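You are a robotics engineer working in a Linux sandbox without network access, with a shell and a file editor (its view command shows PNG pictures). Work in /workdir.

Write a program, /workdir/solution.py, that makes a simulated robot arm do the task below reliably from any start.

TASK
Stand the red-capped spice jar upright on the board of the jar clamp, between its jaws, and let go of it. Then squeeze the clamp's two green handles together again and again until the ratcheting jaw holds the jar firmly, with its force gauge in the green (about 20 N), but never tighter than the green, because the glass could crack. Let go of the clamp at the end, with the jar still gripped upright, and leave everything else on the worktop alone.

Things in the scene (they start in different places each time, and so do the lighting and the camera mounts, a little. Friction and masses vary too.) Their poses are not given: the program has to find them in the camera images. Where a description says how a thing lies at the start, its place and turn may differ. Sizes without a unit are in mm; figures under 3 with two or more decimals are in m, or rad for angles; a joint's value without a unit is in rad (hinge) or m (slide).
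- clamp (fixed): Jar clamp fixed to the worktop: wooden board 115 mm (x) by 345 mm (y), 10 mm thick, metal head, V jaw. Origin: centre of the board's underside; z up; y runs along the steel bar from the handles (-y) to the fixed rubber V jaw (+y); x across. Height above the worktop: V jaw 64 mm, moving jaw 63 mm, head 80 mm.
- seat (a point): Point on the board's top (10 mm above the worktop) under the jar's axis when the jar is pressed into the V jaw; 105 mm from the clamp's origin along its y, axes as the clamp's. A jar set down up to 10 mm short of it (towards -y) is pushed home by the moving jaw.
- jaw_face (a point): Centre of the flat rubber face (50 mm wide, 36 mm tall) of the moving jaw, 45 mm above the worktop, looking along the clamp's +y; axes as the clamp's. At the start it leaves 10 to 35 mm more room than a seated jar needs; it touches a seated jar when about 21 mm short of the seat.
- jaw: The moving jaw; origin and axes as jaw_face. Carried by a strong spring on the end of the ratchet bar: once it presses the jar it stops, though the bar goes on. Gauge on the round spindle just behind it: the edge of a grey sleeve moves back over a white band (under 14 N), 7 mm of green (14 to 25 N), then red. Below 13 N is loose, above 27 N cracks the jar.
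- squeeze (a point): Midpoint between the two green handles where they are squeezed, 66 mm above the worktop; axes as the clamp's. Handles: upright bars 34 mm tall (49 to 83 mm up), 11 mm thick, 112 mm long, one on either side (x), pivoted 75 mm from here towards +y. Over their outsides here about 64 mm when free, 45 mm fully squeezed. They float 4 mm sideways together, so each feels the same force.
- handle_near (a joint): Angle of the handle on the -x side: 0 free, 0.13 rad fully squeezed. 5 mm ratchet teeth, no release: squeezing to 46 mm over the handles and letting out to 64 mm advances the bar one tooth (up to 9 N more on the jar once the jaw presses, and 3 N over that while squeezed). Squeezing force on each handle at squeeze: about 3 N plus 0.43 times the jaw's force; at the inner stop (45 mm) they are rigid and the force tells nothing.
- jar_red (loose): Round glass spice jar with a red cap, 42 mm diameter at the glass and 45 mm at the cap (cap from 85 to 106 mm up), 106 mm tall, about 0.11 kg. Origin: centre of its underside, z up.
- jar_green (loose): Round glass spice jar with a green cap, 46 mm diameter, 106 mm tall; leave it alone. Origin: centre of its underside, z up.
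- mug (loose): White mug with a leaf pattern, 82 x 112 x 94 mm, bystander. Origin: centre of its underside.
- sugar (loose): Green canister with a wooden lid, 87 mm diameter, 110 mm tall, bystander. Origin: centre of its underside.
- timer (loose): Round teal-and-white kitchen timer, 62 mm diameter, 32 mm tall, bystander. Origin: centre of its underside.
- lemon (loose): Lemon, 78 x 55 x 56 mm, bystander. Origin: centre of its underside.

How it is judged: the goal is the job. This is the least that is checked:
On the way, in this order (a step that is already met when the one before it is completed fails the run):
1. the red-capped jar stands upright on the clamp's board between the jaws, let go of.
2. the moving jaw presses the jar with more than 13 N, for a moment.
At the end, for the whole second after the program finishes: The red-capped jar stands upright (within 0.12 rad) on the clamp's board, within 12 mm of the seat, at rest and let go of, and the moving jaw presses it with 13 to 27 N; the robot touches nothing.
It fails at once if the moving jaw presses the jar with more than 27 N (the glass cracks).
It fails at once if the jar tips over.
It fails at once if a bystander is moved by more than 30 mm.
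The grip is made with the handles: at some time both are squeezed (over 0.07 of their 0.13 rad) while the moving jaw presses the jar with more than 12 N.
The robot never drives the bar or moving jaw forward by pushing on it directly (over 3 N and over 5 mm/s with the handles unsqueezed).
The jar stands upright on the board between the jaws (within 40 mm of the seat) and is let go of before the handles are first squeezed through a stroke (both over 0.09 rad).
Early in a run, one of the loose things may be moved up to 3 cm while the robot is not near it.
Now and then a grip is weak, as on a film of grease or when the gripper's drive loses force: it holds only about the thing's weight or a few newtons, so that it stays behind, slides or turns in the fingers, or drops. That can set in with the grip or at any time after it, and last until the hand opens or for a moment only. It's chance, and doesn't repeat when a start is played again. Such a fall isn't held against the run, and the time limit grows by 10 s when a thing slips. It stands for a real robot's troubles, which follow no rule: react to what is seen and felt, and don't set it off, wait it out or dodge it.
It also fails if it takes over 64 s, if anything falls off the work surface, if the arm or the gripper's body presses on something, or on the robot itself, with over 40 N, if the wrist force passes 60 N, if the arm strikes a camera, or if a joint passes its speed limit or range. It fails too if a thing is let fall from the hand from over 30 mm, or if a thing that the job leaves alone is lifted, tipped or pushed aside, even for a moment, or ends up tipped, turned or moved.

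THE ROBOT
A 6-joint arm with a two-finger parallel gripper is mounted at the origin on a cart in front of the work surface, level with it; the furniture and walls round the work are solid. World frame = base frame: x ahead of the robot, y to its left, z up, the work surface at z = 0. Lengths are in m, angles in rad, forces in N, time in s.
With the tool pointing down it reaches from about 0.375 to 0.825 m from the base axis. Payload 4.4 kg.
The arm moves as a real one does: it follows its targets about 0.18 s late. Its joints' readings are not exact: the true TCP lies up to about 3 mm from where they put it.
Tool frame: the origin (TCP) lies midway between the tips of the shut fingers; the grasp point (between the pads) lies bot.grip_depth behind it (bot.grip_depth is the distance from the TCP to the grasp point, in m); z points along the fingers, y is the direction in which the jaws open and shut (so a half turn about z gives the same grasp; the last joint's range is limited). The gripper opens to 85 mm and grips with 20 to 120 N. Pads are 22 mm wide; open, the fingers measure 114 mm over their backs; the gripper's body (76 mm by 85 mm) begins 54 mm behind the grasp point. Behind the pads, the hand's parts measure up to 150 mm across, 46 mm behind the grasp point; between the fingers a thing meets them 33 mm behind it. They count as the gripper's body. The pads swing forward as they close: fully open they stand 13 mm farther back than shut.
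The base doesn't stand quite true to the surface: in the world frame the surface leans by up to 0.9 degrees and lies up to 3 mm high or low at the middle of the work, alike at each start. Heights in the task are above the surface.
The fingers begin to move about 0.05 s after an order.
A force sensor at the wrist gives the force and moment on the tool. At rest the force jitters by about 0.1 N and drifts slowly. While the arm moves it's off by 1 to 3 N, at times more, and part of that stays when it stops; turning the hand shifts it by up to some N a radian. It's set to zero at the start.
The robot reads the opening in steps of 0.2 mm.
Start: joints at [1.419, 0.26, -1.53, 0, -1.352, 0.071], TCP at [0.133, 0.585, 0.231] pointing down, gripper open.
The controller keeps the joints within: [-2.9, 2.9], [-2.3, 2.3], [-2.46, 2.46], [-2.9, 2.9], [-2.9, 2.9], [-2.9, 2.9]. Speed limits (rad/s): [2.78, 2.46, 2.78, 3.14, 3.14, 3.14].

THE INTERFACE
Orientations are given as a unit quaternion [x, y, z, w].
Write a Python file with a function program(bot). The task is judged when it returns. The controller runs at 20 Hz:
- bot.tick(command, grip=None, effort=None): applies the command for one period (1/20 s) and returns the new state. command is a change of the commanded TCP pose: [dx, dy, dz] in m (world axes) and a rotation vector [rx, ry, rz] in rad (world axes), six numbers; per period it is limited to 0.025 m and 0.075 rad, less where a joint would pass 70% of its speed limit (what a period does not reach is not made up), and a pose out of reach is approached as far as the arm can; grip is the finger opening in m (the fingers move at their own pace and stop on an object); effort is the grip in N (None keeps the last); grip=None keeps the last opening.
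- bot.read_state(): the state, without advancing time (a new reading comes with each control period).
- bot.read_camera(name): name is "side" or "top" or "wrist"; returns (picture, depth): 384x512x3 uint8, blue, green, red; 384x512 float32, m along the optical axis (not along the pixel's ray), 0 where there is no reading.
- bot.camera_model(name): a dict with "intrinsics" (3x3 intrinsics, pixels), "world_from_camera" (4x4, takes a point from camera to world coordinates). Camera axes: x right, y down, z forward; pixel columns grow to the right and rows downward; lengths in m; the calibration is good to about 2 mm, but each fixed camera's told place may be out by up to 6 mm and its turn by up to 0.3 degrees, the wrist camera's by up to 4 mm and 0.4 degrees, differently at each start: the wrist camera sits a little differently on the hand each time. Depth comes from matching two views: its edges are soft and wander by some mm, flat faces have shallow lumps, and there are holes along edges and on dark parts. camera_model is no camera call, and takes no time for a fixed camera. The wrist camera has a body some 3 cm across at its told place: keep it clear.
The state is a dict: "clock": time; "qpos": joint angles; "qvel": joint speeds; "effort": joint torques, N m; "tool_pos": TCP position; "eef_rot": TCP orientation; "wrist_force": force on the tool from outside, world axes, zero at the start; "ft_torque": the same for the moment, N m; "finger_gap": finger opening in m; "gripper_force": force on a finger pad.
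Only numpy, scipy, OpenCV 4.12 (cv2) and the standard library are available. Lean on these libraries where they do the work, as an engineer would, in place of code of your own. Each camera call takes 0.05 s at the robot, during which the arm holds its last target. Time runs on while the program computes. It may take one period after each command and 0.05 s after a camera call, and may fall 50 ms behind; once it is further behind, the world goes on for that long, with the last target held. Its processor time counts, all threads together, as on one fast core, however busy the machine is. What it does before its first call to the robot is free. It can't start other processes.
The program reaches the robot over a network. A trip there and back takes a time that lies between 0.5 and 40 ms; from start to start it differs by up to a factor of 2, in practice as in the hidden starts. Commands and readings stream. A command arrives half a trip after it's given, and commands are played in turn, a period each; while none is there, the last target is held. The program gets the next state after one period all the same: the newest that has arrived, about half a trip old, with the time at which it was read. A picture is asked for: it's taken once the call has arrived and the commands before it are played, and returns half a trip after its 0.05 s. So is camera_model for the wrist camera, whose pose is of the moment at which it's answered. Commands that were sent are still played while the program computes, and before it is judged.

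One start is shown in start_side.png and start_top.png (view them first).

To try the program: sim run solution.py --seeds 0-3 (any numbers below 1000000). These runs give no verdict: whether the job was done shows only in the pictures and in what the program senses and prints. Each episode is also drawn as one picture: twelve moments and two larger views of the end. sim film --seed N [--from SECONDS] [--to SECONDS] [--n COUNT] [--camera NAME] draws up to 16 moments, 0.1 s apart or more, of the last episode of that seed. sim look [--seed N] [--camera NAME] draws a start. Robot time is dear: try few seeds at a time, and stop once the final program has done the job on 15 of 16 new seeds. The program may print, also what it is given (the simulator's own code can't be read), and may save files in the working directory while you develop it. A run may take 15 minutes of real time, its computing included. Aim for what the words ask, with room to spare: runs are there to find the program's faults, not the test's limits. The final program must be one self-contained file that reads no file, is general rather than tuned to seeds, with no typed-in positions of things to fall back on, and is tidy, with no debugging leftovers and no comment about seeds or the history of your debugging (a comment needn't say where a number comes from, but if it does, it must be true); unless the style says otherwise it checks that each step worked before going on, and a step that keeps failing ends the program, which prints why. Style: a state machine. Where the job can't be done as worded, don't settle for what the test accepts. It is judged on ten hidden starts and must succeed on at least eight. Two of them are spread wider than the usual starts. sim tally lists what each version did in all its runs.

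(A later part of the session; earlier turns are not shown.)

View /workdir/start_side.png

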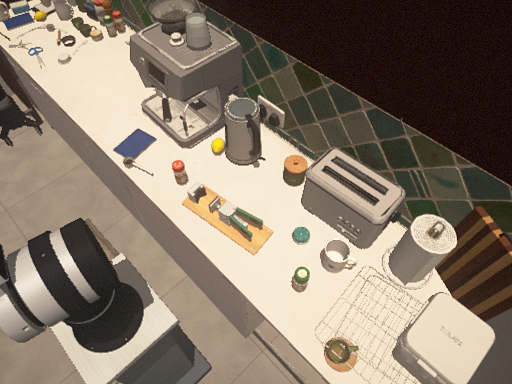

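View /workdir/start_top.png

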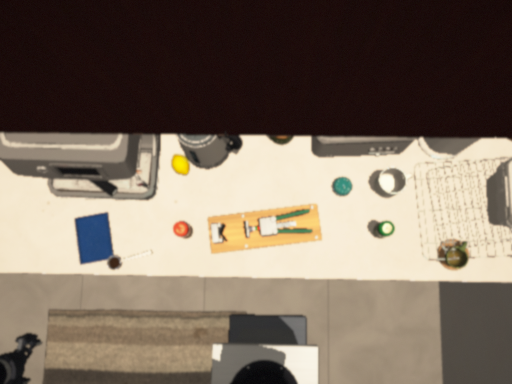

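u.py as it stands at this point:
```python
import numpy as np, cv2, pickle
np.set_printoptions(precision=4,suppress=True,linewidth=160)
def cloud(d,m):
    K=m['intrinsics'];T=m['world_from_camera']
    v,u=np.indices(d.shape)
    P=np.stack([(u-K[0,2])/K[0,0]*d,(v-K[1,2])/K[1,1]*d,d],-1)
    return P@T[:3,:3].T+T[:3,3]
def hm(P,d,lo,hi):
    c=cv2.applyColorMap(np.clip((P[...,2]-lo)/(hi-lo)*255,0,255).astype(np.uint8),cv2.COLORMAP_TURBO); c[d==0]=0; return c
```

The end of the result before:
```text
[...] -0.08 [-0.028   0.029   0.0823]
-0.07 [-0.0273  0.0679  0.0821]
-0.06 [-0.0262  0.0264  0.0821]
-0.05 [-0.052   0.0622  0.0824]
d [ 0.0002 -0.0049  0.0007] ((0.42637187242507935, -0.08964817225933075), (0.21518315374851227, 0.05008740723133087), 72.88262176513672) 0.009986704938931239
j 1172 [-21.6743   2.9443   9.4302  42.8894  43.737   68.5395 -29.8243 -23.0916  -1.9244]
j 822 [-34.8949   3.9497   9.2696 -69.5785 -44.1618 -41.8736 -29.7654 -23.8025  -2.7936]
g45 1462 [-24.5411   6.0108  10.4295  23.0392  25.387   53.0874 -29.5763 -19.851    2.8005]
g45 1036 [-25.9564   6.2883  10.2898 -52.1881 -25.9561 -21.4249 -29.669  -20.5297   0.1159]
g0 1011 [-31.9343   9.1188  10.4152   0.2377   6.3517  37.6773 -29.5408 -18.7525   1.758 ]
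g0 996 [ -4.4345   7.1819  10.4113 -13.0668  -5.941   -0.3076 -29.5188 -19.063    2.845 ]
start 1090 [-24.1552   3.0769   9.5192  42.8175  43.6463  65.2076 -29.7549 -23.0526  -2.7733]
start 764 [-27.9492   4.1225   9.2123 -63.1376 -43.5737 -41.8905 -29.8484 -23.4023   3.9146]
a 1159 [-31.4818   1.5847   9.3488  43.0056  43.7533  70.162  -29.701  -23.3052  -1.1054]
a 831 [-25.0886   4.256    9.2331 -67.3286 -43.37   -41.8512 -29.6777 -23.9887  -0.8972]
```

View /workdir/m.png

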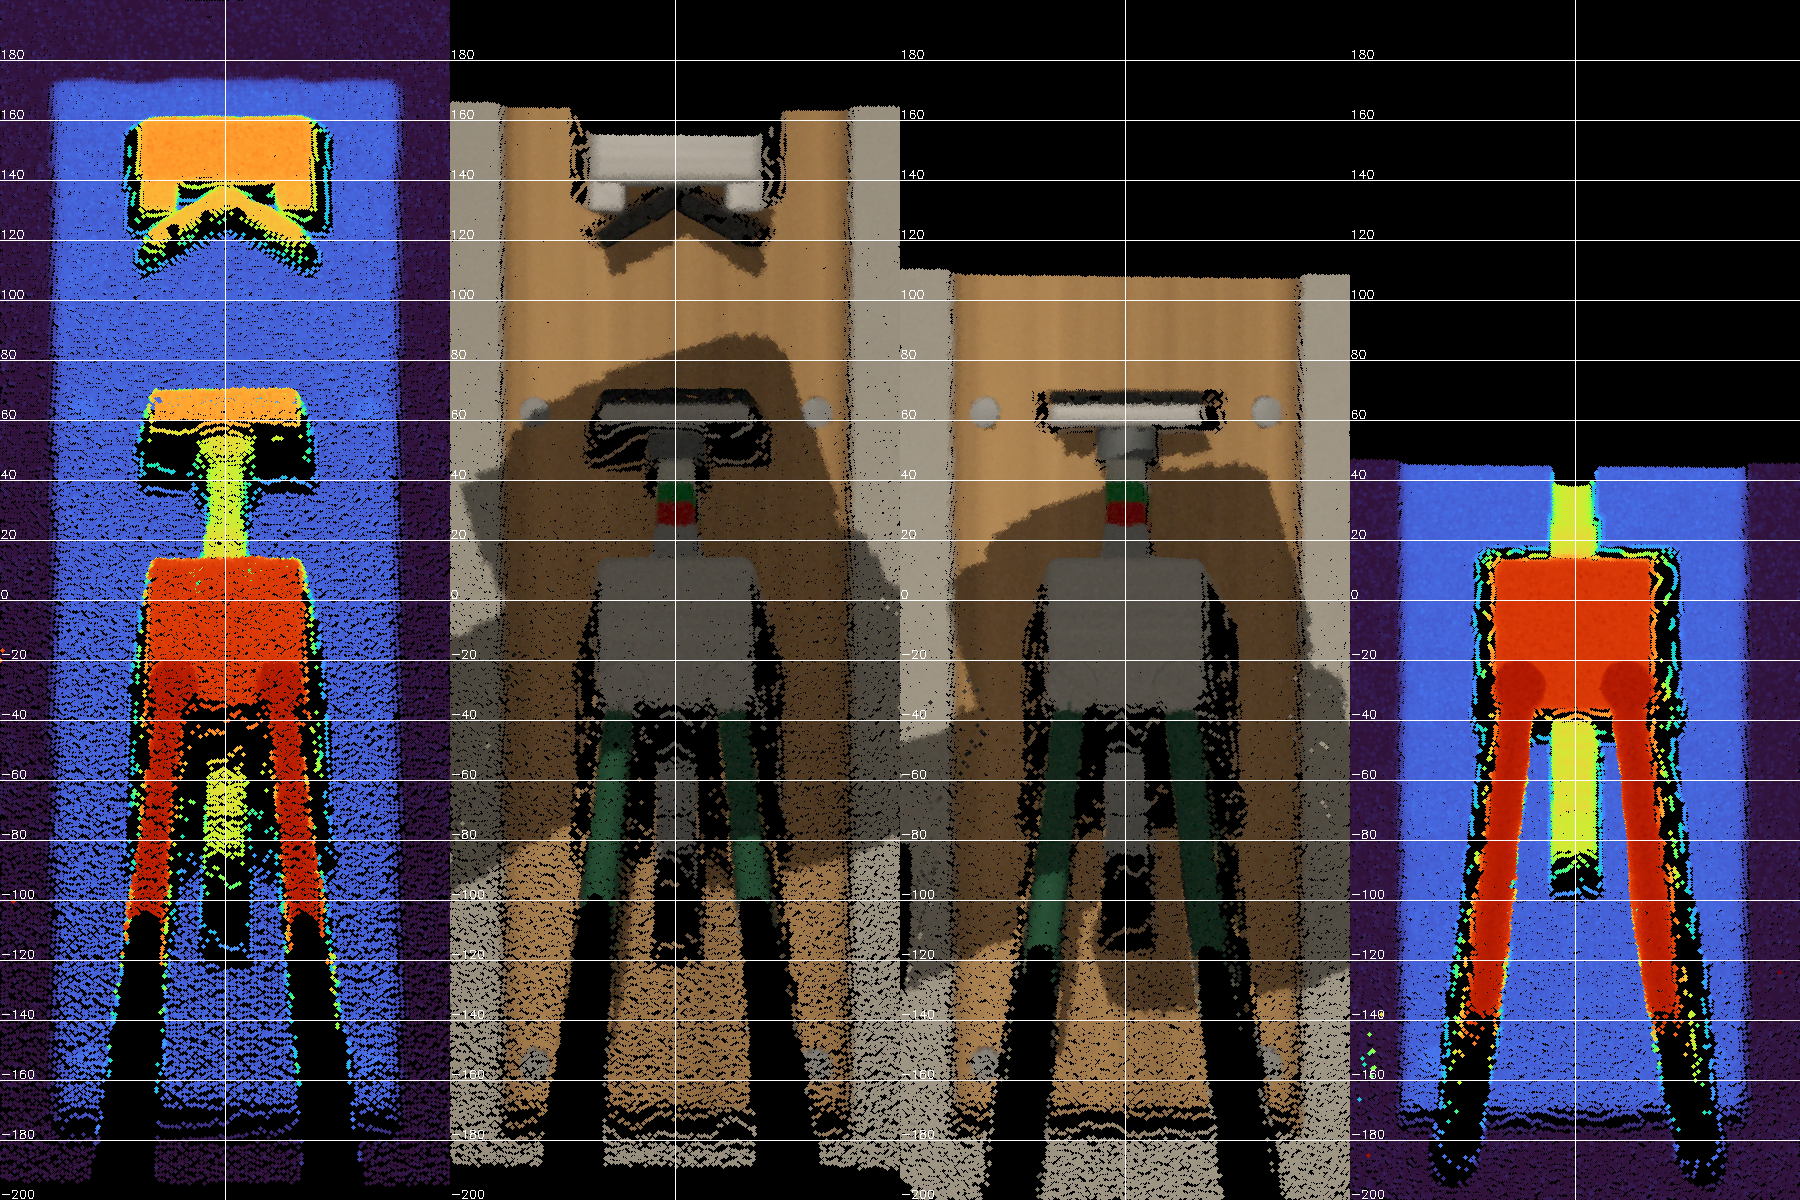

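```bash
cd /workdir; for s in $(seq 6 41); do sim look --seed $s --camera top; done | sed 's/picture: //' > l.txt; python3 -c "
import cv2,numpy as np
I=[cv2.imread(f.strip())[115:295,60:490].copy() for f in open('l.txt')]
for k,i in enumerate(I): cv2.putText(i,str(k+6),(2,14),0,.5,(0,255,255))
cv2.imwrite('m.png',np.vstack([np.hstack(I[i:i+4]) for i in range(0,len(I),4)]))
"
```

View /workdir/m.png

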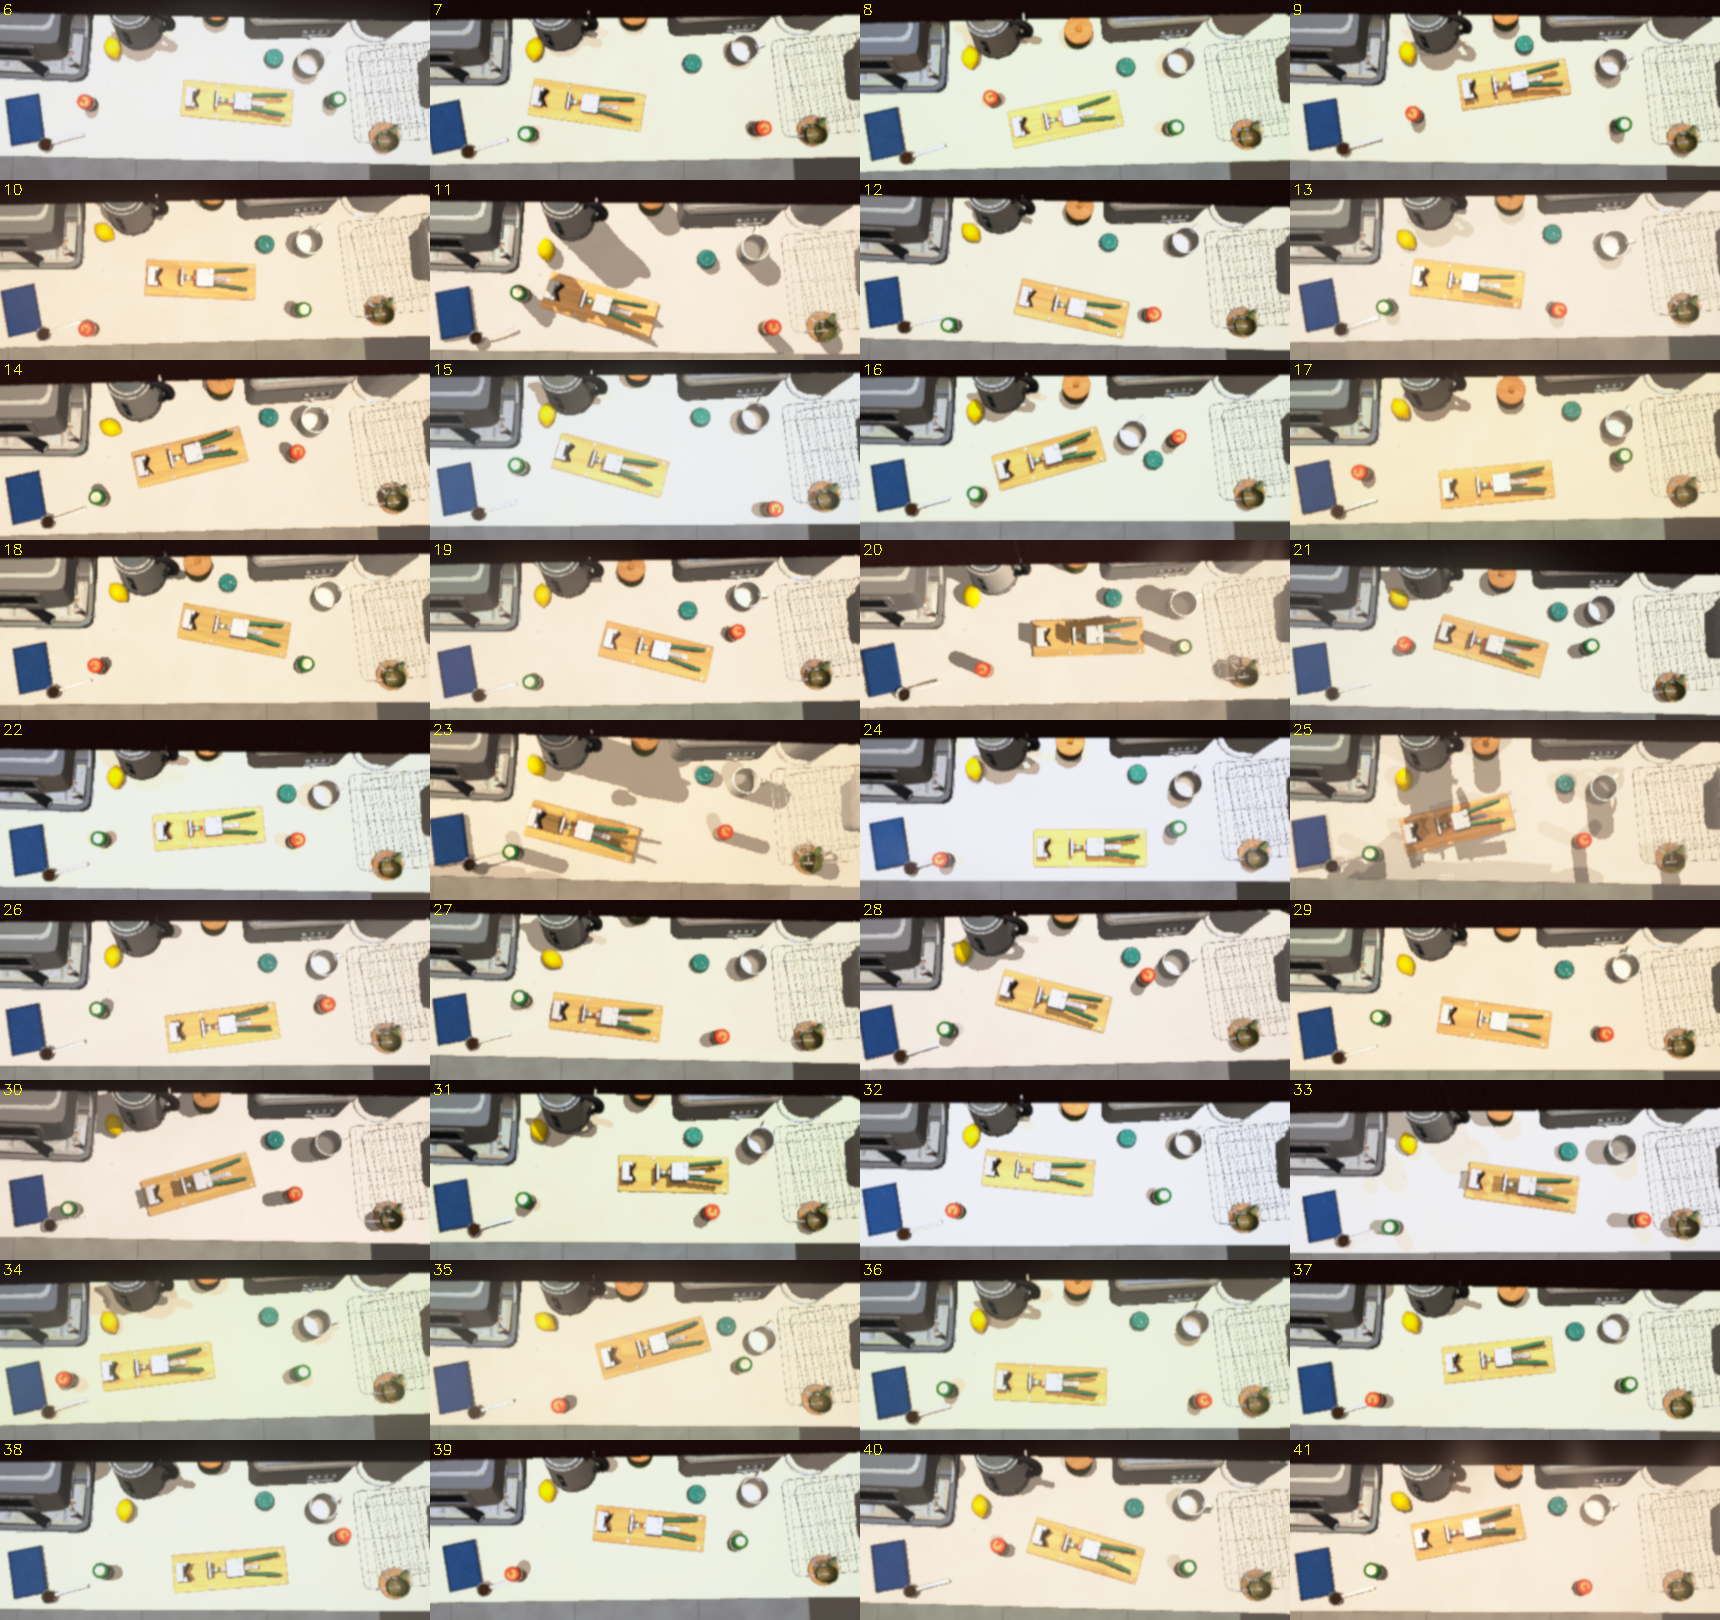

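```bash
cd /workdir; cat > solution.py <<'E'
"""Stand the red-capped jar in the ratchet clamp and tighten the clamp into the green.

The job is a state machine (class Job): each state does one step, checks it and
names the next state. Lengths are in m, angles in rad, forces in N.
"""
from collections import Counter

import cv2
import numpy as np
from scipy.optimize import least_squares
from scipy.spatial.transform import Rotation

cv2.setNumThreads(1)

# Robot
PERIOD = 0.05
OPEN = 0.085
CAMERA_AHEAD = 0.084        # wrist camera's offset from the TCP along the tool's x
TRAVEL_HEIGHT = 0.19        # TCP height for travelling and looking
LAST_JOINT_RANGE = 2.6

# Clamp, in its own frame
BOARD_HALF = np.array([0.0575, 0.1725])
BOARD_TOP = 0.010
SEAT_Y = 0.105
JAW_CONTACT_Y = SEAT_Y - 0.021
SQUEEZE_Y = -0.103
SQUEEZE_HEIGHT = 0.066
SPINDLE_TOP = 0.051
TOOTH = 0.005
CLAMP_BOXES = [             # half width, y from, y to, height
    (0.0575, -0.1725, 0.1725, 0.010),
    (0.007, -0.090, 0.060, 0.051),
    (0.028, 0.126, 0.160, 0.064),
    (0.025, -0.036, 0.014, 0.080),
]
HANDLE_ENDS = np.array([[0.017, -0.028], [0.031, -0.136]])
HANDLE_TOP = 0.083

# Jar
JAR_HEIGHT = 0.106
CAP_RADIUS = 0.0225
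GRASP_BELOW_TOP = 0.018
JAR_OPENING = 0.070
JAR_EFFORT = 40
SHORT_OF_SEAT = 0.0045

# Squeezing
HANDLES_FREE = 0.072
HANDLES_SQUEEZED = 0.046
HANDLE_EFFORT = 25


class Abort(Exception):
    """The job can't go on; the message says why."""


def wrap(angle):
    return (angle + np.pi) % (2 * np.pi) - np.pi


def pointing_down(yaw):
    """Tool orientation with the fingers down and the tool's x (the camera's side) along yaw."""
    return Rotation.from_euler("xz", [np.pi, yaw])


def heading(yaw):
    return np.array([np.cos(yaw), np.sin(yaw)])


def blobs(mask):
    """The connected parts of a mask, largest first."""
    count, labels, stats, _ = cv2.connectedComponentsWithStats(mask.astype(np.uint8))
    for k in 1 + np.argsort(-stats[1:count, cv2.CC_STAT_AREA]):
        if stats[k, cv2.CC_STAT_AREA] >= 12:
            yield labels == k


def morph(mask, operation, size):
    return cv2.morphologyEx(mask.astype(np.uint8), operation, np.ones((size, size), np.uint8)) > 0


# ---------------------------------------------------------------- perception

class View:
    """One camera picture with its points in the world frame."""

    def __init__(self, picture, depth, model):
        self.picture = picture
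        self.valid = depth > 0
        self.intrinsics = k = np.asarray(model["intrinsics"])
        self.pose = np.asarray(model["world_from_camera"])
        rows, cols = np.indices(depth.shape, dtype=np.float32)
        local = np.dstack([(cols - k[0, 2]) / k[0, 0] * depth, (rows - k[1, 2]) / k[1, 1] * depth, depth])
        self.points = cv2.transform(local.astype(np.float32), self.pose[:3])
        self.xy = self.points[..., :2]

    def worktop(self):
        """Plane z = a x + b y + c of the worktop as this camera sees it."""
        points = self.points[::4, ::4][self.valid[::4, ::4]].astype(float)
        points = points[(abs(points[:, 2]) < 0.025) & (points[:, 0] > 0.33) & (abs(points[:, 1]) < 0.7)]
        if len(points) < 200:
            raise Abort("the worktop is not in view")
        design = np.c_[points[:, :2], np.ones(len(points))]
        plane = np.array([0, 0, np.percentile(points[:, 2], 35)])
        for band in (0.008, 0.005, 0.004, 0.003, 0.003):
            near = abs(design @ plane - points[:, 2]) < band
            plane = np.linalg.lstsq(design[near], points[near, 2], rcond=None)[0]
        return plane

    def heights(self, plane):
        """Height of each pixel over the plane; -1 where there is no reading."""
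        return np.where(self.valid, self.points[..., 2] - self.xy @ plane[:2] - plane[2], -1)

    def redness(self):
        blue, green, red = cv2.split(self.picture.astype(np.float32))
        return (red - np.maximum(green, blue)) / (red + 10)

    def colours_at(self, points):
        """Picture colours at an (m, n, 3) array of world points."""
        pixels = (points - self.pose[:3, 3]) @ self.pose[:3, :3] @ self.intrinsics.T
        pixels = (pixels[..., :2] / pixels[..., 2:]).astype(np.float32)
        return cv2.remap(self.picture.astype(np.float32), pixels, None, cv2.INTER_LINEAR)


class Clamp:
    """The clamp's frame on the worktop; yaw is the direction of its y axis."""

    def __init__(self, origin, yaw, plane):
        self.origin, self.yaw, self.plane = np.asarray(origin, float), yaw, plane
        self.axes = np.array([heading(yaw - np.pi / 2), heading(yaw)])

    def local(self, xy):
        return (xy - self.origin) @ self.axes.T

    def point(self, x, y, height):
        xy = self.origin + np.stack(np.broadcast_arrays(x, y), axis=-1) @ self.axes
        z = xy @ self.plane[:2] + self.plane[2] + height
        return np.concatenate([xy, z[..., None]], axis=-1)


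class HeightMap:
    """Heights over the worktop on a grid; rows run along x and columns along y."""
    CELL = 0.005
    CORNER = np.array([0.15, -0.75])
    SHAPE = (160, 300)

    def __init__(self, views):
        self.cells = np.zeros(self.SHAPE, np.float32)
        for view in views:
            heights = view.heights(view.worktop())
            keep = (heights > 0) & (heights < 0.45)
            index = np.round((view.xy[keep] - self.CORNER) / self.CELL).astype(int)
            inside = ((index >= 0) & (index < self.SHAPE)).all(axis=1)
            np.maximum.at(self.cells, tuple(index[inside].T), heights[keep][inside].astype(np.float32))
        self.cells = cv2.medianBlur(self.cells, 3)
        self.xy = self.CORNER + self.CELL * np.dstack(np.indices(self.SHAPE))


def clamp_template(yaw, radius):
    """Height map of the clamp and the mask of its board with a rim of bare worktop."""
    grid = (np.dstack(np.indices((2 * radius + 1,) * 2)) - radius) * HeightMap.CELL
    local = Clamp((0, 0), yaw, None).local(grid)
    x, y = abs(local[..., 0]), local[..., 1]
    heights = np.zeros(x.shape, np.float32)
    for half_width, y_from, y_to, height in CLAMP_BOXES:
        heights[(x < half_width) & (y > y_from) & (y < y_to)] = height
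    (pivot_x, pivot_y), (end_x, end_y) = HANDLE_ENDS
    handle_x = np.interp(y, [end_y, pivot_y], [end_x, pivot_x])
    heights[(abs(x - handle_x) < 0.006) & (y > end_y) & (y < pivot_y)] = HANDLE_TOP
    mask = (x < BOARD_HALF[0] + 0.015) & (abs(y) < BOARD_HALF[1] + 0.015)
    return heights, mask.astype(np.float32)


def find_clamp(height_map, plane):
    """Rough clamp pose, by matching its shape against the height map; None if nothing fits."""
    def compress(heights):
        return np.minimum(heights, 0.012) * 2 + np.minimum(heights, 0.1)

    radius = 41
    scene = compress(height_map.cells)

    def match(yaw):
        heights, mask = clamp_template(yaw, radius)
        errors = cv2.matchTemplate(scene, compress(heights), cv2.TM_SQDIFF, mask=mask)
        error, _, (col, row), _ = cv2.minMaxLoc(errors)
        return np.sqrt(max(error, 0) / mask.sum()), yaw, row, col

    best = min(map(match, np.radians(np.arange(0, 360, 10))))
    error, yaw, row, col = min(map(match, best[1] + np.radians(np.arange(-6, 7, 2))))
    return Clamp(height_map.xy[row + radius, col + radius], wrap(yaw), plane) if error < 0.025 else None


def refine_clamp(view, rough):
    """Clamp pose from the board's long edges and its V-jaw end; None if they don't fit."""
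    plane = view.worktop()
    near = (abs(rough.local(view.xy)) < BOARD_HALF + 0.03).all(axis=-1)
    board = near & (abs(view.heights(plane) - BOARD_TOP) < 0.005)
    board = next(blobs(morph(morph(board, cv2.MORPH_CLOSE, 3), cv2.MORPH_OPEN, 3)), None)
    if board is None:
        return None
    contours, _ = cv2.findContours(board.astype(np.uint8), cv2.RETR_EXTERNAL, cv2.CHAIN_APPROX_NONE)
    cols, rows = max(contours, key=len)[:, 0].T
    outline = view.xy[rows, cols][view.valid[rows, cols]].astype(float)
    outline = outline[rough.local(outline)[:, 1] > -0.12]

    def outside(pose):
        return abs(Clamp(pose[:2], pose[2], plane).local(outline)) - BOARD_HALF

    pose = np.r_[rough.origin, rough.yaw]
    for scale in (0.006, 0.001):
        pose = least_squares(lambda p: outside(p).max(axis=1), pose, loss="cauchy", f_scale=scale,
                             x_scale=[1, 1, 10]).x
    on_sides, on_end = (abs(outside(pose)) < 0.002).sum(axis=0)
    return Clamp(pose[:2], pose[2], plane) if on_sides > 200 and on_end > 50 else None


def find_jaw_face(view, clamp):
    """The y of the moving jaw's face in the empty clamp, or None."""
    local = clamp.local(view.xy)
    top = abs(view.heights(clamp.plane) - 0.063) < 0.004
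    y = local[top & (abs(local[..., 0]) < 0.02) & (local[..., 1] > 0.03) & (local[..., 1] < 0.1), 1]
    return np.percentile(y, 97) if len(y) > 50 else None


def find_cap(view, plane):
    """Rough centre of the standing jar's red cap, or None."""
    heights, redness = view.heights(plane), view.redness()
    in_reach = np.linalg.norm(view.xy, axis=-1) < 0.85
    at_cap = in_reach & (heights > JAR_HEIGHT - 0.02) & (heights < JAR_HEIGHT + BOARD_TOP + 0.012)
    candidates = []
    for blob in blobs(morph(at_cap & (redness > 0.25), cv2.MORPH_CLOSE, 3) & at_cap):
        centre, radius = cv2.minEnclosingCircle(view.xy[blob])
        if 0.6 * CAP_RADIUS < radius < 1.5 * CAP_RADIUS:
            top = np.percentile(view.points[blob][:, 2], 75)
            candidates.append((np.percentile(redness[blob], 75), *centre, top))
    return np.array(max(candidates)[1:]) if candidates else None


def measure_cap(view, guess):
    """Centre of the cap's top face near guess and its tilt, from close by; None if it isn't there."""
    near = view.valid & (np.linalg.norm(view.xy - guess[:2], axis=-1) < 0.04)
    near &= abs(view.points[..., 2] - guess[2]) < 0.03
    red = near & (view.redness() > 0.25)
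    if red.sum() < 300:
        return None
    hull = np.zeros(red.shape, np.uint8)
    cv2.fillConvexPoly(hull, cv2.convexHull(cv2.findNonZero(next(blobs(red), red).astype(np.uint8))), 1)
    points = view.points[near & (hull > 0)].astype(float)
    top = points[abs(points[:, 2] - np.percentile(points[:, 2], 75)) < 0.004]
    for _ in range(3):
        centre = top.mean(axis=0)
        normal = np.linalg.eigh(np.cov(top.T))[1][:, 0]
        top = points[abs((points - centre) @ normal) < 0.0015]
    middle, size, _ = cv2.minAreaRect(top[:, :2].astype(np.float32))
    if not all(abs(side - 2 * CAP_RADIUS) < 0.008 for side in size):
        return None
    return np.r_[middle, centre[2]], np.arccos(min(abs(normal[2]), 1))


# -------------------------------------------------------------------- motion

class Arm:
    """Keeps track of the commanded pose and moves it smoothly."""

    def __init__(self, bot):
        self.bot = bot
        self.state = bot.read_state()
        self.position, self.rotation = self.measured_pose()

    def measured_pose(self):
        return np.array(self.state["tool_pos"]), Rotation.from_quat(self.state["eef_rot"])

    @property
    def gap(self):
        return self.state["finger_gap"]

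    @property
    def yaw(self):
        x_axis = self.rotation.apply([1, 0, 0])
        return np.arctan2(x_axis[1], x_axis[0])

    def step(self, position=None, rotation=None, grip=None, effort=None):
        position = self.position if position is None else np.asarray(position, float)
        rotation = self.rotation if rotation is None else rotation
        command = np.r_[position - self.position, (rotation * self.rotation.inv()).as_rotvec()]
        self.state = self.bot.tick(command, grip, effort)
        self.position, self.rotation = position, rotation

    def hold(self, ticks, grip=None, effort=None):
        """Stays in place; returns the states read meanwhile."""
        states = []
        for _ in range(ticks):
            self.step(grip=grip, effort=effort)
            states.append(self.state)
        return states

    def last_joint_at(self, xy, turn):
        """The last joint's angle after going to xy and turning the downward tool by turn."""
        swing = wrap(np.arctan2(xy[1], xy[0]) - np.arctan2(self.position[1], self.position[0]))
        return self.state["qpos"][5] + swing - turn

    def move(self, target, yaw=None, speed=0.35, settle=True, arc=False, go_on=lambda: True):
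        """Moves on a line, or on an arc round the base. Stops and returns False if go_on() fails."""
        start, target, start_yaw = self.position, np.asarray(target, float), self.yaw
        turn = 0 if yaw is None else wrap(yaw - start_yaw)
        if abs(self.last_joint_at(target, turn)) > LAST_JOINT_RANGE + 0.25:
            turn -= np.copysign(2 * np.pi, turn)
        distance = np.linalg.norm(target - start)
        duration = max(np.pi / 2 * distance / speed, np.pi / 2 * abs(turn) / 1.1, 2 * np.sqrt(distance), 0.1)
        ticks = int(np.ceil(duration / PERIOD))
        radii = np.hypot(*start[:2]), np.hypot(*target[:2])
        for share in (1 - np.cos(np.pi * np.arange(1, ticks + 1) / ticks)) / 2:
            position = start + share * (target - start)
            if arc:
                position[:2] *= np.interp(share, [0, 1], radii) / np.hypot(*position[:2])
            self.step(position, pointing_down(start_yaw + share * turn))
            if not go_on():
                return False
        if settle:
            self.settle()
        return go_on()

    def settle(self):
        """Waits for the arm to come to rest and makes up for any motion the controller left out."""
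        for _ in range(3):
            self.hold(5)
            for _ in range(10):
                if np.abs(self.state["qvel"]).max() < 0.012:
                    break
                self.step()
            position, rotation = self.measured_pose()
            if np.linalg.norm(position - self.position) < 0.002 and (rotation * self.rotation.inv()).magnitude() < 0.01:
                return
            target, yaw = self.position, self.yaw
            self.position, self.rotation = position, rotation
            self.move(target, yaw, speed=0.1, settle=False)
        raise Abort(f"the arm does not reach {np.round(self.position, 3)}")

    def force(self, ticks=3):
        return np.mean([state["wrist_force"] for state in self.hold(ticks)], axis=0)

    def look(self, camera="wrist"):
        picture, depth = self.bot.read_camera(camera)
        return View(picture, depth, self.bot.camera_model(camera))


# ------------------------------------------------------------- state machine

class Job:
    """Each state method returns the next state, or None when the job is done."""

    def __init__(self, bot):
        self.arm = Arm(bot)
        self.grip_depth = bot.grip_depth
        self.failures = Counter()
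        self.map = self.clamp = None
        self.cap = None             # centre of the cap's top, world frame
        self.cap_in_hand = None     # the same in the tool frame, as the wrist camera sees it
        self.bar_y = None           # where the jaw's face would be without a jar in its way

    def run(self):
        state = self.survey
        while state:
            state = state()

    def report(self, text):
        print(f"[{self.arm.state['clock']:4.1f} s] {text}")

    def retry(self, state, problem, limit=3):
        self.failures[problem] += 1
        if self.failures[problem] > limit:
            raise Abort(f"{problem} ({limit + 1} times)")
        self.report(f"{problem}: trying again")
        return state

    def travel(self, xy, yaw, height=TRAVEL_HEIGHT):
        """Rises to the given height, then goes to xy."""
        if self.arm.position[2] < height - 0.01:
            self.arm.move([*self.arm.position[:2], height], settle=False)
        self.arm.move([*xy, height], yaw, speed=0.5, arc=True)

    def survey(self):
        top, side = self.arm.look("top"), self.arm.look("side")
        self.map = HeightMap([top, side])
        self.clamp = find_clamp(HeightMap([top]), top.worktop())
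        self.cap = find_cap(top, top.worktop())
        if self.cap is None:
            self.cap = find_cap(side, side.worktop())
        if self.clamp is None or self.cap is None:
            return self.retry(self.survey, "the clamp or the jar is not seen")
        return self.locate_clamp

    def locate_clamp(self):
        self.travel(self.clamp.point(0, 0.08, 0)[:2], self.clamp.yaw)
        view = self.arm.look()
        clamp = refine_clamp(view, self.clamp)
        self.bar_y = clamp and find_jaw_face(view, clamp)
        if self.bar_y is None:
            return self.retry(self.locate_clamp, "the clamp can't be measured")
        self.clamp = clamp
        self.report(f"clamp at {np.round(clamp.origin, 3)}, turned {clamp.yaw:.2f}, "
                    f"{1000 * (JAW_CONTACT_Y - self.bar_y):.1f} mm of room")
        return self.locate_jar

    def locate_jar(self):
        self.arm.step(grip=OPEN)
        self.travel(self.cap[:2], self.grasp_yaw(), TRAVEL_HEIGHT - 0.02)
        view = self.arm.look()
        rough = find_cap(view, self.clamp.plane)
        found = None if rough is None else measure_cap(view, rough)
        if found is None:
            return self.retry(self.locate_jar, "the jar is not where it was")
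        self.cap = found[0]
        self.report(f"jar at {np.round(self.cap, 3)}")
        return self.grasp_jar

    def grasp_yaw(self):
        """The turn of the hand nearest the clamp's that keeps it clear of the jar's neighbours."""
        offsets = self.map.xy - self.cap[:2]
        others = np.linalg.norm(offsets, axis=-1) > 0.045
        options = []
        for change in np.radians(np.arange(-90, 91, 15)):
            yaw = self.clamp.yaw + change
            if abs(self.arm.last_joint_at(self.cap, wrap(yaw - self.arm.yaw))) > LAST_JOINT_RANGE:
                continue
            along, across = offsets @ heading(yaw), abs(offsets @ heading(yaw + np.pi / 2))
            clearance = 0.025
            for back, front, half_width, underside in ((-0.015, 0.015, 0.055, 0.06), (-0.04, 0.04, 0.075, 0.105),
                                                       (0, 0.105, 0.025, 0.18)):
                away = np.hypot(along - np.clip(along, back, front), np.maximum(across - half_width, 0))
                clearance = away[others & (self.map.cells > underside)].min(initial=clearance)
            options.append((clearance - 0.003 * abs(change), yaw))
        return max(options)[1]

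    def grasp_jar(self):
        arm = self.arm
        arm.step(grip=JAR_OPENING, effort=JAR_EFFORT)
        arm.move([*self.cap[:2], self.cap[2] + 0.02], settle=False)
        arm.move(self.cap - [0, 0, GRASP_BELOW_TOP + self.grip_depth], speed=0.15)
        arm.hold(8, grip=0.0)
        self.report(f"gap {arm.gap} {arm.state['gripper_force']} {arm.state['wrist_force']}")
        return self.lift_jar

    def holding(self):
        return abs(self.arm.gap - 2 * CAP_RADIUS) < 0.006

    def see_cap_in_hand(self):
        position, rotation = self.arm.measured_pose()
        found = measure_cap(self.arm.look(), position + [0, 0, GRASP_BELOW_TOP + self.grip_depth])
        self.report(f"in hand {found and (rotation.inv().apply(found[0] - position), found[1])}")
        return found and rotation.inv().apply(found[0] - position)

    def lift_jar(self):
        self.see_cap_in_hand()
        self.arm.move(self.arm.position + [0, 0, 0.012])
        self.cap_in_hand = self.see_cap_in_hand()
        return self.carry_jar

    def carry_jar(self):
        arm = self.arm
        arm.move([*arm.position[:2], TRAVEL_HEIGHT], settle=False)
        target = self.clamp.point(0, SEAT_Y - SHORT_OF_SEAT, BOARD_TOP + JAR_HEIGHT)
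        target = target - pointing_down(self.clamp.yaw).apply(self.cap_in_hand)
        arm.move([*target[:2], TRAVEL_HEIGHT], self.clamp.yaw, arc=True)
        self.see_cap_in_hand()
        arm.move(target + [0, 0, 0.003], speed=0.15)
        rest = arm.force()
        for _ in range(40):
            arm.step(arm.position - [0, 0, 0.00025])
            if arm.state["wrist_force"][2] - rest[2] > 1.5:
                break
        self.report(f"down {arm.position - target} {arm.state['tool_pos'] - target} {arm.force() - rest}")
        arm.hold(7, grip=JAR_OPENING)
        arm.move(arm.position + [0, 0, 0.06])
        found = measure_cap(arm.look(), self.clamp.point(0, SEAT_Y, BOARD_TOP + JAR_HEIGHT))
        self.report(f"placed {self.clamp.local(found[0][:2])} {found[1]}")
        return self.squeeze

    def squeeze(self):
        arm, clamp = self.arm, self.clamp
        arm.step(grip=OPEN, effort=HANDLE_EFFORT)
        arm.move(clamp.point(self.cap_in_hand[1] * -1, SQUEEZE_Y, 0.12))
        n = int((JAW_CONTACT_Y - self.bar_y) / TOOTH)
        for count in (n, 1, 1, 1):
            arm.move(clamp.point(self.cap_in_hand[1] * -1, SQUEEZE_Y, SQUEEZE_HEIGHT - self.grip_depth))
            for _ in range(count):
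                states = []
                for gap in np.linspace(0.070, HANDLES_SQUEEZED, 13):
                    states += arm.hold(1, grip=gap)
                states += arm.hold(8)
                self.report(" ".join(f"{1000 * s['finger_gap']:.1f}:{s['gripper_force']:.1f}" for s in states) + f" {arm.state['wrist_force']}")
                states = arm.hold(8, grip=HANDLES_FREE)
            arm.hold(3, grip=OPEN)
            arm.move(arm.position + [0, 0, 0.05], settle=False)
            arm.move(clamp.point(0, 0.04 - CAMERA_AHEAD, 0.095))
            arm.look()
            arm.move(clamp.point(self.cap_in_hand[1] * -1, SQUEEZE_Y, 0.095), settle=False)


def program(bot):
    try:
        Job(bot).run()
    except Abort as reason:
        print(f"Stopped: {reason}")
E
cat > rec.py <<'E'

import pickle as _pk, os as _os
_program=program
class _Rec:
    def __init__(s,b): s.b=b; s.grip_depth=b.grip_depth; s.log=[]; s.pics=[]; s.last=None
    def read_state(s): s.last=s.b.read_state(); return s.last
    def tick(s,c,g=None,e=None): s.last=s.b.tick(c,g,e); s.log.append((s.last,g)); return s.last
    def read_camera(s,n): s.im=s.b.read_camera(n); return s.im
    def camera_model(s,n): m=s.b.camera_model(n); s.pics.append((n,s.last,(*s.im,m))); return m
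def program(bot):
    np.set_printoptions(precision=4,suppress=True)
    r=_Rec(bot); j=Job(r)
    try: j.run()
    except Abort as e: print('Stopped',e)
    finally:
        c=j.clamp; n='d/r_%d_%d.pk'%(c.origin[0]*1000,c.origin[1]*1000) if c else 'd/r_x.pk'
        _pk.dump(dict(log=r.log,pics=r.pics,clamp=c and (c.origin,c.yaw,c.plane)),open(n,'wb')); print(n)
E
cat > t.py <<'E'
from u import *
from solution import *
import time
for f in ('p0_0','p0_1','p1_482'):
    o=pickle.load(open(f'd/{f}.pk','rb')); t=time.process_time()
    v=View(*o['top']); hm_=HeightMap([v]); c=find_clamp(hm_,v.worktop()); print(c.origin,c.yaw,find_cap(v,v.worktop()),time.process_time()-t)
    if 'side' in o: v=View(*o['side']);print(find_cap(v,v.worktop()))
v=View(*o['a']);t=time.process_time();c=refine_clamp(v,c);print(c.origin,c.yaw,find_jaw_face(v,c),time.process_time()-t)
v=View(*o['j']);t=time.process_time();r=find_cap(v,c.plane);print(r,measure_cap(v,r),time.process_time()-t)
E
python3 t.py
```

```text
[0.57 0.08] 1.5009831567151233 [ 0.4426 -0.2731  0.1062] 0.14573043600000002
[ 0.4486 -0.2872  0.1077]
[ 0.48  -0.035] 1.2915436464758034 [0.5093 0.2402 0.1132] 0.13709435299999995
[0.5004 0.2459 0.102 ]
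[ 0.48  -0.035] 1.2915436464758034 [0.5093 0.2402 0.1132] 0.14039373399999988
[ 0.4778 -0.039 ] 1.2882674039429314 0.06968929851292358 0.018914347000000165
[0.5055 0.2182 0.1058] (array([0.5064, 0.2227, 0.1055]), np.float64(0.01754613179815357)) 0.01518240500000001
```

```bash
cd /workdir; cat solution.py rec.py > dev.py; sim run dev.py --seeds 0-1
```

```text
seed 0: ran (5.67 s, 0.17 s of it while the program computed)
  peaks (forces smoothed over 0.04 s; joint_speed as a share of its limit): {'wrist_N': 0.8, 'joint_speed': 0.33}
  printed:
    Stopped the arm does not reach [0.502 0.042 0.19 ]
    d/r_480_-35.pk
seed 1: ran (5.32 s, 0.17 s of it while the program computed)
  peaks (forces smoothed over 0.04 s; joint_speed as a share of its limit): {'wrist_N': 0.83, 'joint_speed': 0.3}
  printed:
    Stopped the arm does not reach [0.576 0.16  0.19 ]
    d/r_570_80.pk
seed 0 drawn, picture: /workdir/pics/film_5_0.png
seed 1 drawn, picture: /workdir/pics/film_5_1.png
2 run
```

```bash
cd /workdir; python3 -c "
from u import *
from scipy.spatial.transform import Rotation as R
o=pickle.load(open('d/r_480_-35.pk','rb'))
for s,g in o['log'][25:]: print(round(s['clock'],2),s['tool_pos'],R.from_quat(s['eef_rot']).as_euler('xyz'),abs(s['qvel']).max().round(3))
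"
```

```text
1.6 [0.4018 0.3722 0.2108] [ 3.1412 -0.0008  1.3174] 0.89
1.65 [0.4151 0.3511 0.2095] [ 3.1413 -0.0006  1.3153] 0.895
1.7 [0.4273 0.3293 0.2081] [ 3.1414 -0.0005  1.3132] 0.899
1.75 [0.4382 0.3068 0.2068] [ 3.1414 -0.0004  1.3113] 0.906
1.8 [0.4479 0.2838 0.2056] [ 3.1414 -0.0003  1.3093] 0.908
1.85 [0.4563 0.2606 0.2043] [ 3.1414 -0.0003  1.3071] 0.9
1.9 [0.4634 0.2374 0.2031] [ 3.1413 -0.0004  1.3046] 0.876
1.95 [0.469  0.2151 0.2021] [ 3.1412 -0.0005  1.3019] 0.836
2.0 [0.4733 0.1939 0.201 ] [ 3.141  -0.0006  1.2992] 0.781
2.05 [0.4764 0.1743 0.2001] [ 3.1407 -0.0008  1.2968] 0.719
2.1 [0.4786 0.1564 0.1993] [ 3.1404 -0.001   1.2947] 0.651
2.15 [0.4799 0.1403 0.1984] [ 3.1402 -0.0011  1.2929] 0.58
2.2 [0.4806 0.1261 0.1976] [ 3.1401 -0.0011  1.2913] 0.512
2.25 [0.4808 0.1137 0.1968] [ 3.1401 -0.0011  1.29  ] 0.444
2.3 [0.4807 0.1031 0.1961] [ 3.1401 -0.0011  1.2889] 0.376
2.35 [0.4804 0.0943 0.1955] [ 3.1401 -0.001   1.2879] 0.308
2.4 [0.4801 0.0873 0.195 ] [ 3.1401 -0.001   1.2873] 0.237
2.45 [0.4798 0.0822 0.1945] [ 3.14   -0.001   1.2871] 0.165
2.5 [0.4796 0.0789 0.1942] [ 3.1401 -0.001   1.2875] 0.109
2.55 [0.4795 0.0772 0.1938] [ 3.1402 -0.0009  1.2885] 0.067
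2.6 [0.4794 0.0765 0.1936] [ 3.1404 -0.0008  1.2899] 0.042
2.65 [0.4795 0.0765 0.1935] [ 3.1402 -0.0009  1.2913] 0.024
2.7 [0.4795 0.0765 0.1935] [ 3.1401 -0.001   1.2923] 0.014
2.75 [0.4796 0.0765 0.1935] [ 3.14   -0.001   1.2928] 0.008
2.8 [0.4796 0.0765 0.1935] [ 3.1399 -0.0011  1.2931] 0.006
2.85 [0.4796 0.0765 0.1935] [ 3.1399 -0.0011  1.2934] 0.007
2.9 [0.4796 0.0765 0.1935] [ 3.1399 -0.0011  1.2938] 0.018
2.95 [0.4797 0.076  0.1936] [ 3.1399 -0.0011  1.2942] 0.038
3.0 [0.4798 0.0749 0.1934] [ 3.1401 -0.001   1.2944] 0.064
3.05 [0.4799 0.073  0.1929] [ 3.1411 -0.0003  1.2944] 0.094
3.1 [0.48   0.0703 0.1916] [-3.1398  0.0009  1.2941] 0.124
3.15 [0.4807 0.067  0.1904] [-3.1375  0.0021  1.2935] 0.149
3.2 [0.4826 0.0635 0.1896] [-3.1361  0.0029  1.2928] 0.167
3.25 [0.4854 0.0599 0.1893] [-3.1357  0.003   1.2919] 0.173
3.3 [0.4891 0.0563 0.1892] [-3.1371  0.0023  1.291 ] 0.173
3.35 [0.4925 0.0528 0.189 ] [-3.1377  0.0019  1.2901] 0.163
3.4 [0.4953 0.0494 0.1887] [-3.1377  0.0019  1.2894] 0.144
3.45 [0.4974 0.0465 0.1883] [-3.1375  0.002   1.2889] 0.12
3.5 [0.499  0.0441 0.1879] [-3.1372  0.0021  1.2885] 0.09
3.55 [0.5    0.0424 0.1876] [-3.137   0.0022  1.2883] 0.056
3.6 [0.5005 0.0415 0.1876] [-3.1371  0.0021  1.2885] 0.036
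3.65 [0.5008 0.0411 0.1877] [-3.1375  0.0019  1.2891] 0.022
3.7 [0.5009 0.0411 0.1878] [-3.1376  0.0019  1.2898] 0.012
3.75 [0.5009 0.0411 0.1878] [-3.1376  0.0018  1.2902] 0.007
3.8 [0.501  0.0411 0.1878] [-3.1378  0.0017  1.2905] 0.011
3.85 [0.5013 0.0411 0.1878] [-3.1385  0.0014  1.2907] 0.014
3.9 [0.5013 0.0413 0.1877] [-3.1385  0.0008  1.2907] 0.024
3.95 [0.5013 0.0416 0.1877] [-3.1384  0.0001  1.2906] 0.007
4.0 [0.5014 0.0416 0.188 ] [-3.1389 -0.0001  1.2907] 0.012
4.05 [0.5019 0.0417 0.1887] [-3.1402 -0.0007  1.2908] 0.018
4.1 [0.5025 0.0418 0.1896] [ 3.1414 -0.0015  1.2908] 0.02
4.15 [0.503  0.0419 0.1905] [ 3.1398 -0.0023  1.2909] 0.019
4.2 [0.5033 0.0419 0.1911] [ 3.1387 -0.0028  1.2909] 0.016
4.25 [0.5035 0.042  0.1915] [ 3.1381 -0.0031  1.2909] 0.01
4.3 [0.5035 0.042  0.1917] [ 3.1377 -0.0033  1.2909] 0.005
4.35 [0.5035 0.042  0.1917] [ 3.1376 -0.0033  1.2909] 0.002
```

```bash
cd /workdir; python3 - <<'E'
s=open('solution.py').read()
a=s.index("        distance = np.linalg.norm(target - start)\n"); b=s.index("            self.step(position, pointing_down(start_yaw")
s=s[:a]+'''        shares = np.linspace(0, 1, 21)
        path = np.linspace(start, target, len(shares))
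        if arc:
            ends = path[[0, -1], 0] + 1j * path[[0, -1], 1]
            curve = np.linspace(*abs(ends), len(shares)) * np.exp(1j * np.linspace(*np.angle(ends), len(shares)))
            path[:, 0], path[:, 1] = curve.real, curve.imag
        distance = np.linalg.norm(np.diff(path, axis=0), axis=1).sum()
        duration = max(np.pi / 2 * distance / speed, np.pi / 2 * abs(turn) / 1.1, 2 * np.sqrt(distance), 0.1)
        ticks = int(np.ceil(duration / PERIOD))
        for share in (1 - np.cos(np.pi * np.arange(1, ticks + 1) / ticks)) / 2:
            position = [np.interp(share, shares, axis) for axis in path.T]
'''+s[b:]
s=s.replace("< 0.002 and (rotation * self.rotation.inv()).magnitude() < 0.01:","< 0.0035 and (rotation * self.rotation.inv()).magnitude() < 0.02:").replace("speed=0.5,","speed=0.45,")
open('solution.py','w').write(s)
E
cat solution.py rec.py > dev.py; sim run dev.py --seeds 0-1
```

```text
seed 0: ran (36.18 s, 0.17 s of it while the program computed)
  peaks (forces smoothed over 0.04 s; joint_speed as a share of its limit): {'wrist_N': 42.17, 'joint_speed': 0.28}
  printed:
    [ 3.1 s] clamp at [ 0.478 -0.039], turned 1.29, 14.4 mm of room
    [ 4.5 s] jar at [0.506 0.223 0.106]
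    [ 6.5 s] gap 0.043428 40.75848666485399 [ 0.1898  0.0592 -1.3241]
    [ 6.5 s] in hand (array([-0.0011,  0.0007, -0.0365]), np.float64(0.01841144807054163))
    [ 7.3 s] in hand (array([-0.0005,  0.0005, -0.0367]), np.float64(0.018209854772271935))
    [ 9.3 s] in hand (array([-0.0011,  0.0006, -0.0363]), np.float64(0.019121353291183866))
    [12.0 s] down [ 0.     0.    -0.001] [ 0.0004 -0.      0.0008] [-0.6434 -1.7659 43.0988]
    [13.4 s] placed [-0.      0.1004] 0.016464425414348588
    [17.0 s] 85.0:0.0 81.5:0.0 75.1:0.0 68.1:0.2 64.4:2.9 62.4:2.8 60.3:2.9 58.4:3.0 56.4:3.1 54.3:3.1 52.4:3.2 50.4:3.0 48.3:3.2 46.4:3.9 46.2:3.6 46.0:3.2 46.0:3.0 46.0:3.1 46.0:3.1 46.0:3.1 46.0:3.1 [-0.1294 -0.2874  5.1903]
    [18.5 s] 72.1:0.0 70.2:0.0 68.4:0.0 66.3:1.2 64.2:2.7 62.4:2.8 60.3:2.9 58.4:3.0 56.4:3.1 54.3:3.0 52.4:3.0 50.4:2.8 48.3:3.3 46.4:3.6 46.2:3.6 46.0:3.3 46.0:3.3 46.0:3.3 46.0:3.3 46.0:3.3 46.0:3.3 [-0.556  -1.1386  6.494 ]
    [23.1 s] 85.0:0.0 81.5:0.0 75.1:0.0 68.1:0.0 64.4:3.0 62.4:2.8 60.3:2.9 58.4:2.9 56.4:2.9 54.3:3.0 52.4:4.0 50.4:3.8 48.3:4.9 46.4:6.3 46.2:6.2 46.2:5.9 46.2:5.9 46.2:5.9 46.2:5.9 46.2:5.9 46.2:5.9 [-2.5262 -4.9308 11.4369]
    [27.8 s] 85.0:0.0 81.5:0.0 75.1:0.0 68.1:0.0 64.4:4.1 62.4:4.3 60.3:4.8 58.4:5.2 56.4:5.6 54.5:6.2 52.4:6.6 50.4:6.0 48.5:7.6 46.4:9.3 46.2:9.2 46.2:9.0 46.2:9.0 46.2:8.9 46.2:8.9 46.2:8.9 46.2:8.9 [-3.0068 -6.0585 17.1   ]
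    [32.4 s] 85.0:0.0 81.5:0.0 75.1:0.0 68.1:0.0 64.4:5.2 62.4:7.0 60.5:7.6 58.4:8.0 56.4:8.4 54.5:9.0 52.4:9.4 50.6:10.0 48.5:10.0 46.7:12.4 46.4:12.4 46.2:12.2 46.2:12.2 46.2:12.2 46.2:12.2 46.2:12.2 46.2:12.2 [-4.4358 -7.4079 22.7717]
    d/r_477_-38.pk
seed 1: ran (44.42 s, 0.15 s of it while the program computed)
  peaks (forces smoothed over 0.04 s; joint_speed as a share of its limit): {'wrist_N': 44.7, 'joint_speed': 0.28}
  printed:
    [ 2.9 s] clamp at [0.568 0.072], turned 1.55, 30.8 mm of room
    [ 5.1 s] jar at [ 0.466 -0.292  0.108]
    [ 7.9 s] gap 0.043659 39.28115610033274 [-0.2449  3.312  20.3047]
    [ 7.9 s] in hand (array([ 0.0001, -0.0038, -0.0383]), np.float64(0.01519957008404389))
    [ 8.7 s] in hand (array([-0.0001, -0.0039, -0.0383]), np.float64(0.02020910810309899))
    [12.0 s] in hand (array([ 0.0002, -0.0034, -0.0382]), np.float64(0.02023286827886702))
    [14.5 s] down [ 0.      0.     -0.0003] [-0.0005  0.0002  0.0007] [-2.4298  1.9715 42.1685]
    [15.9 s] placed [-0.0003  0.1012] 0.019396413222527394
    [19.6 s] 85.0:0.0 81.5:0.0 75.1:0.0 68.1:0.9 64.4:2.9 62.4:2.8 60.3:2.9 58.4:3.0 56.4:3.1 54.3:3.1 52.4:3.2 50.4:2.7 48.3:3.2 46.4:3.8 46.2:3.5 46.0:3.2 46.0:2.9 46.0:3.0 46.0:3.1 46.0:3.1 46.0:3.1 [ 0.6525 -0.2983  5.1294]
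    [21.1 s] 72.1:0.0 70.2:0.0 68.4:0.0 66.3:1.2 64.2:2.6 62.4:2.9 60.3:2.9 58.4:3.0 56.4:3.1 54.3:3.1 52.4:3.2 50.4:2.9 48.3:3.2 46.4:3.7 46.2:3.5 46.0:3.2 46.0:3.1 46.0:3.1 46.0:3.1 46.0:3.0 46.0:3.1 [ 0.261  -0.33    5.5351]
    [22.5 s] 72.1:0.0 70.2:0.0 68.4:0.0 66.3:1.1 64.2:2.6 62.4:2.9 60.3:2.9 58.4:3.0 56.4:3.1 54.3:3.1 52.4:3.2 50.4:2.9 48.3:3.2 46.4:3.8 46.2:3.5 46.0:3.2 46.0:3.1 46.0:3.0 46.0:3.1 46.0:3.1 46.0:3.1 [ 0.4124 -0.345   5.4078]
    [24.0 s] 72.1:0.0 70.2:0.0 68.4:0.0 66.3:1.1 64.2:2.6 62.4:2.9 60.3:2.9 58.4:3.0 56.4:3.1 54.3:3.1 52.4:3.2 50.4:2.9 48.3:3.2 46.4:3.8 46.2:3.5 46.0:3.2 46.0:3.1 46.0:3.1 46.0:3.1 46.0:3.1 46.0:3.1 [ 0.3472 -0.7592  6.9203]
    [25.4 s] 72.1:0.0 70.2:0.0 68.4:0.0 66.3:1.1 64.2:2.6 62.4:2.9 60.3:2.9 58.4:3.0 56.4:3.1 54.3:3.1 52.4:3.3 50.4:3.1 48.3:3.0 46.4:3.6 46.2:3.6 46.0:3.4 46.0:3.3 46.0:3.3 46.0:3.3 46.0:3.3 46.0:3.3 [ 0.2699 -0.6327  6.8314]
    [26.9 s] 72.1:0.0 70.2:0.0 68.4:0.0 66.3:1.2 64.2:2.7 62.4:2.9 60.3:2.9 58.4:2.9 56.4:3.0 54.3:3.0 52.4:3.0 50.4:3.8 48.3:4.5 46.4:5.8 46.2:5.7 46.2:5.2 46.2:5.2 46.2:5.2 46.2:5.2 46.2:5.2 46.2:5.2 [-0.1054 -2.4375  9.8367]
    [31.4 s] 85.0:0.0 81.5:0.0 75.1:0.0 68.1:0.6 64.4:3.8 62.4:3.9 60.3:4.3 58.4:4.8 56.4:5.3 54.5:5.8 52.4:6.2 50.4:5.4 48.5:6.6 46.4:9.0 46.2:9.1 46.2:8.9 46.2:8.6 46.2:8.6 46.2:8.5 46.2:8.5 46.2:8.5 [-1.3003 -6.019  17.5699]
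    [36.1 s] 85.0:0.0 81.5:0.0 75.1:0.0 68.1:0.9 64.4:5.3 62.4:6.6 60.5:7.1 58.4:7.5 56.4:8.0 54.5:8.5 52.4:9.0 50.6:9.5 48.5:10.0 46.4:11.9 46.2:11.9 46.2:11.7 46.2:11.6 46.2:11.6 46.2:11.6 46.2:11.6 46.2:11.6 [-2.4132 -8.8675 22.8527]
    [40.7 s] 85.0:0.0 81.5:0.0 75.1:0.0 68.1:0.0 64.4:6.5 62.4:9.6 60.5:9.7 58.4:10.2 56.6:10.7 54.5:11.2 52.4:11.8 50.6:12.3 48.5:11.8 46.7:14.9 46.4:15.0 46.4:14.8 46.4:14.8 46.4:14.8 46.4:14.8 46.4:14.8 46.4:14.8 [ -6.0783 -13.8587  26.9406]
    d/r_568_71.pk
seed 0 drawn, picture: /workdir/pics/film_7_0.png
seed 1 drawn, picture: /workdir/pics/film_7_1.png
2 run
```

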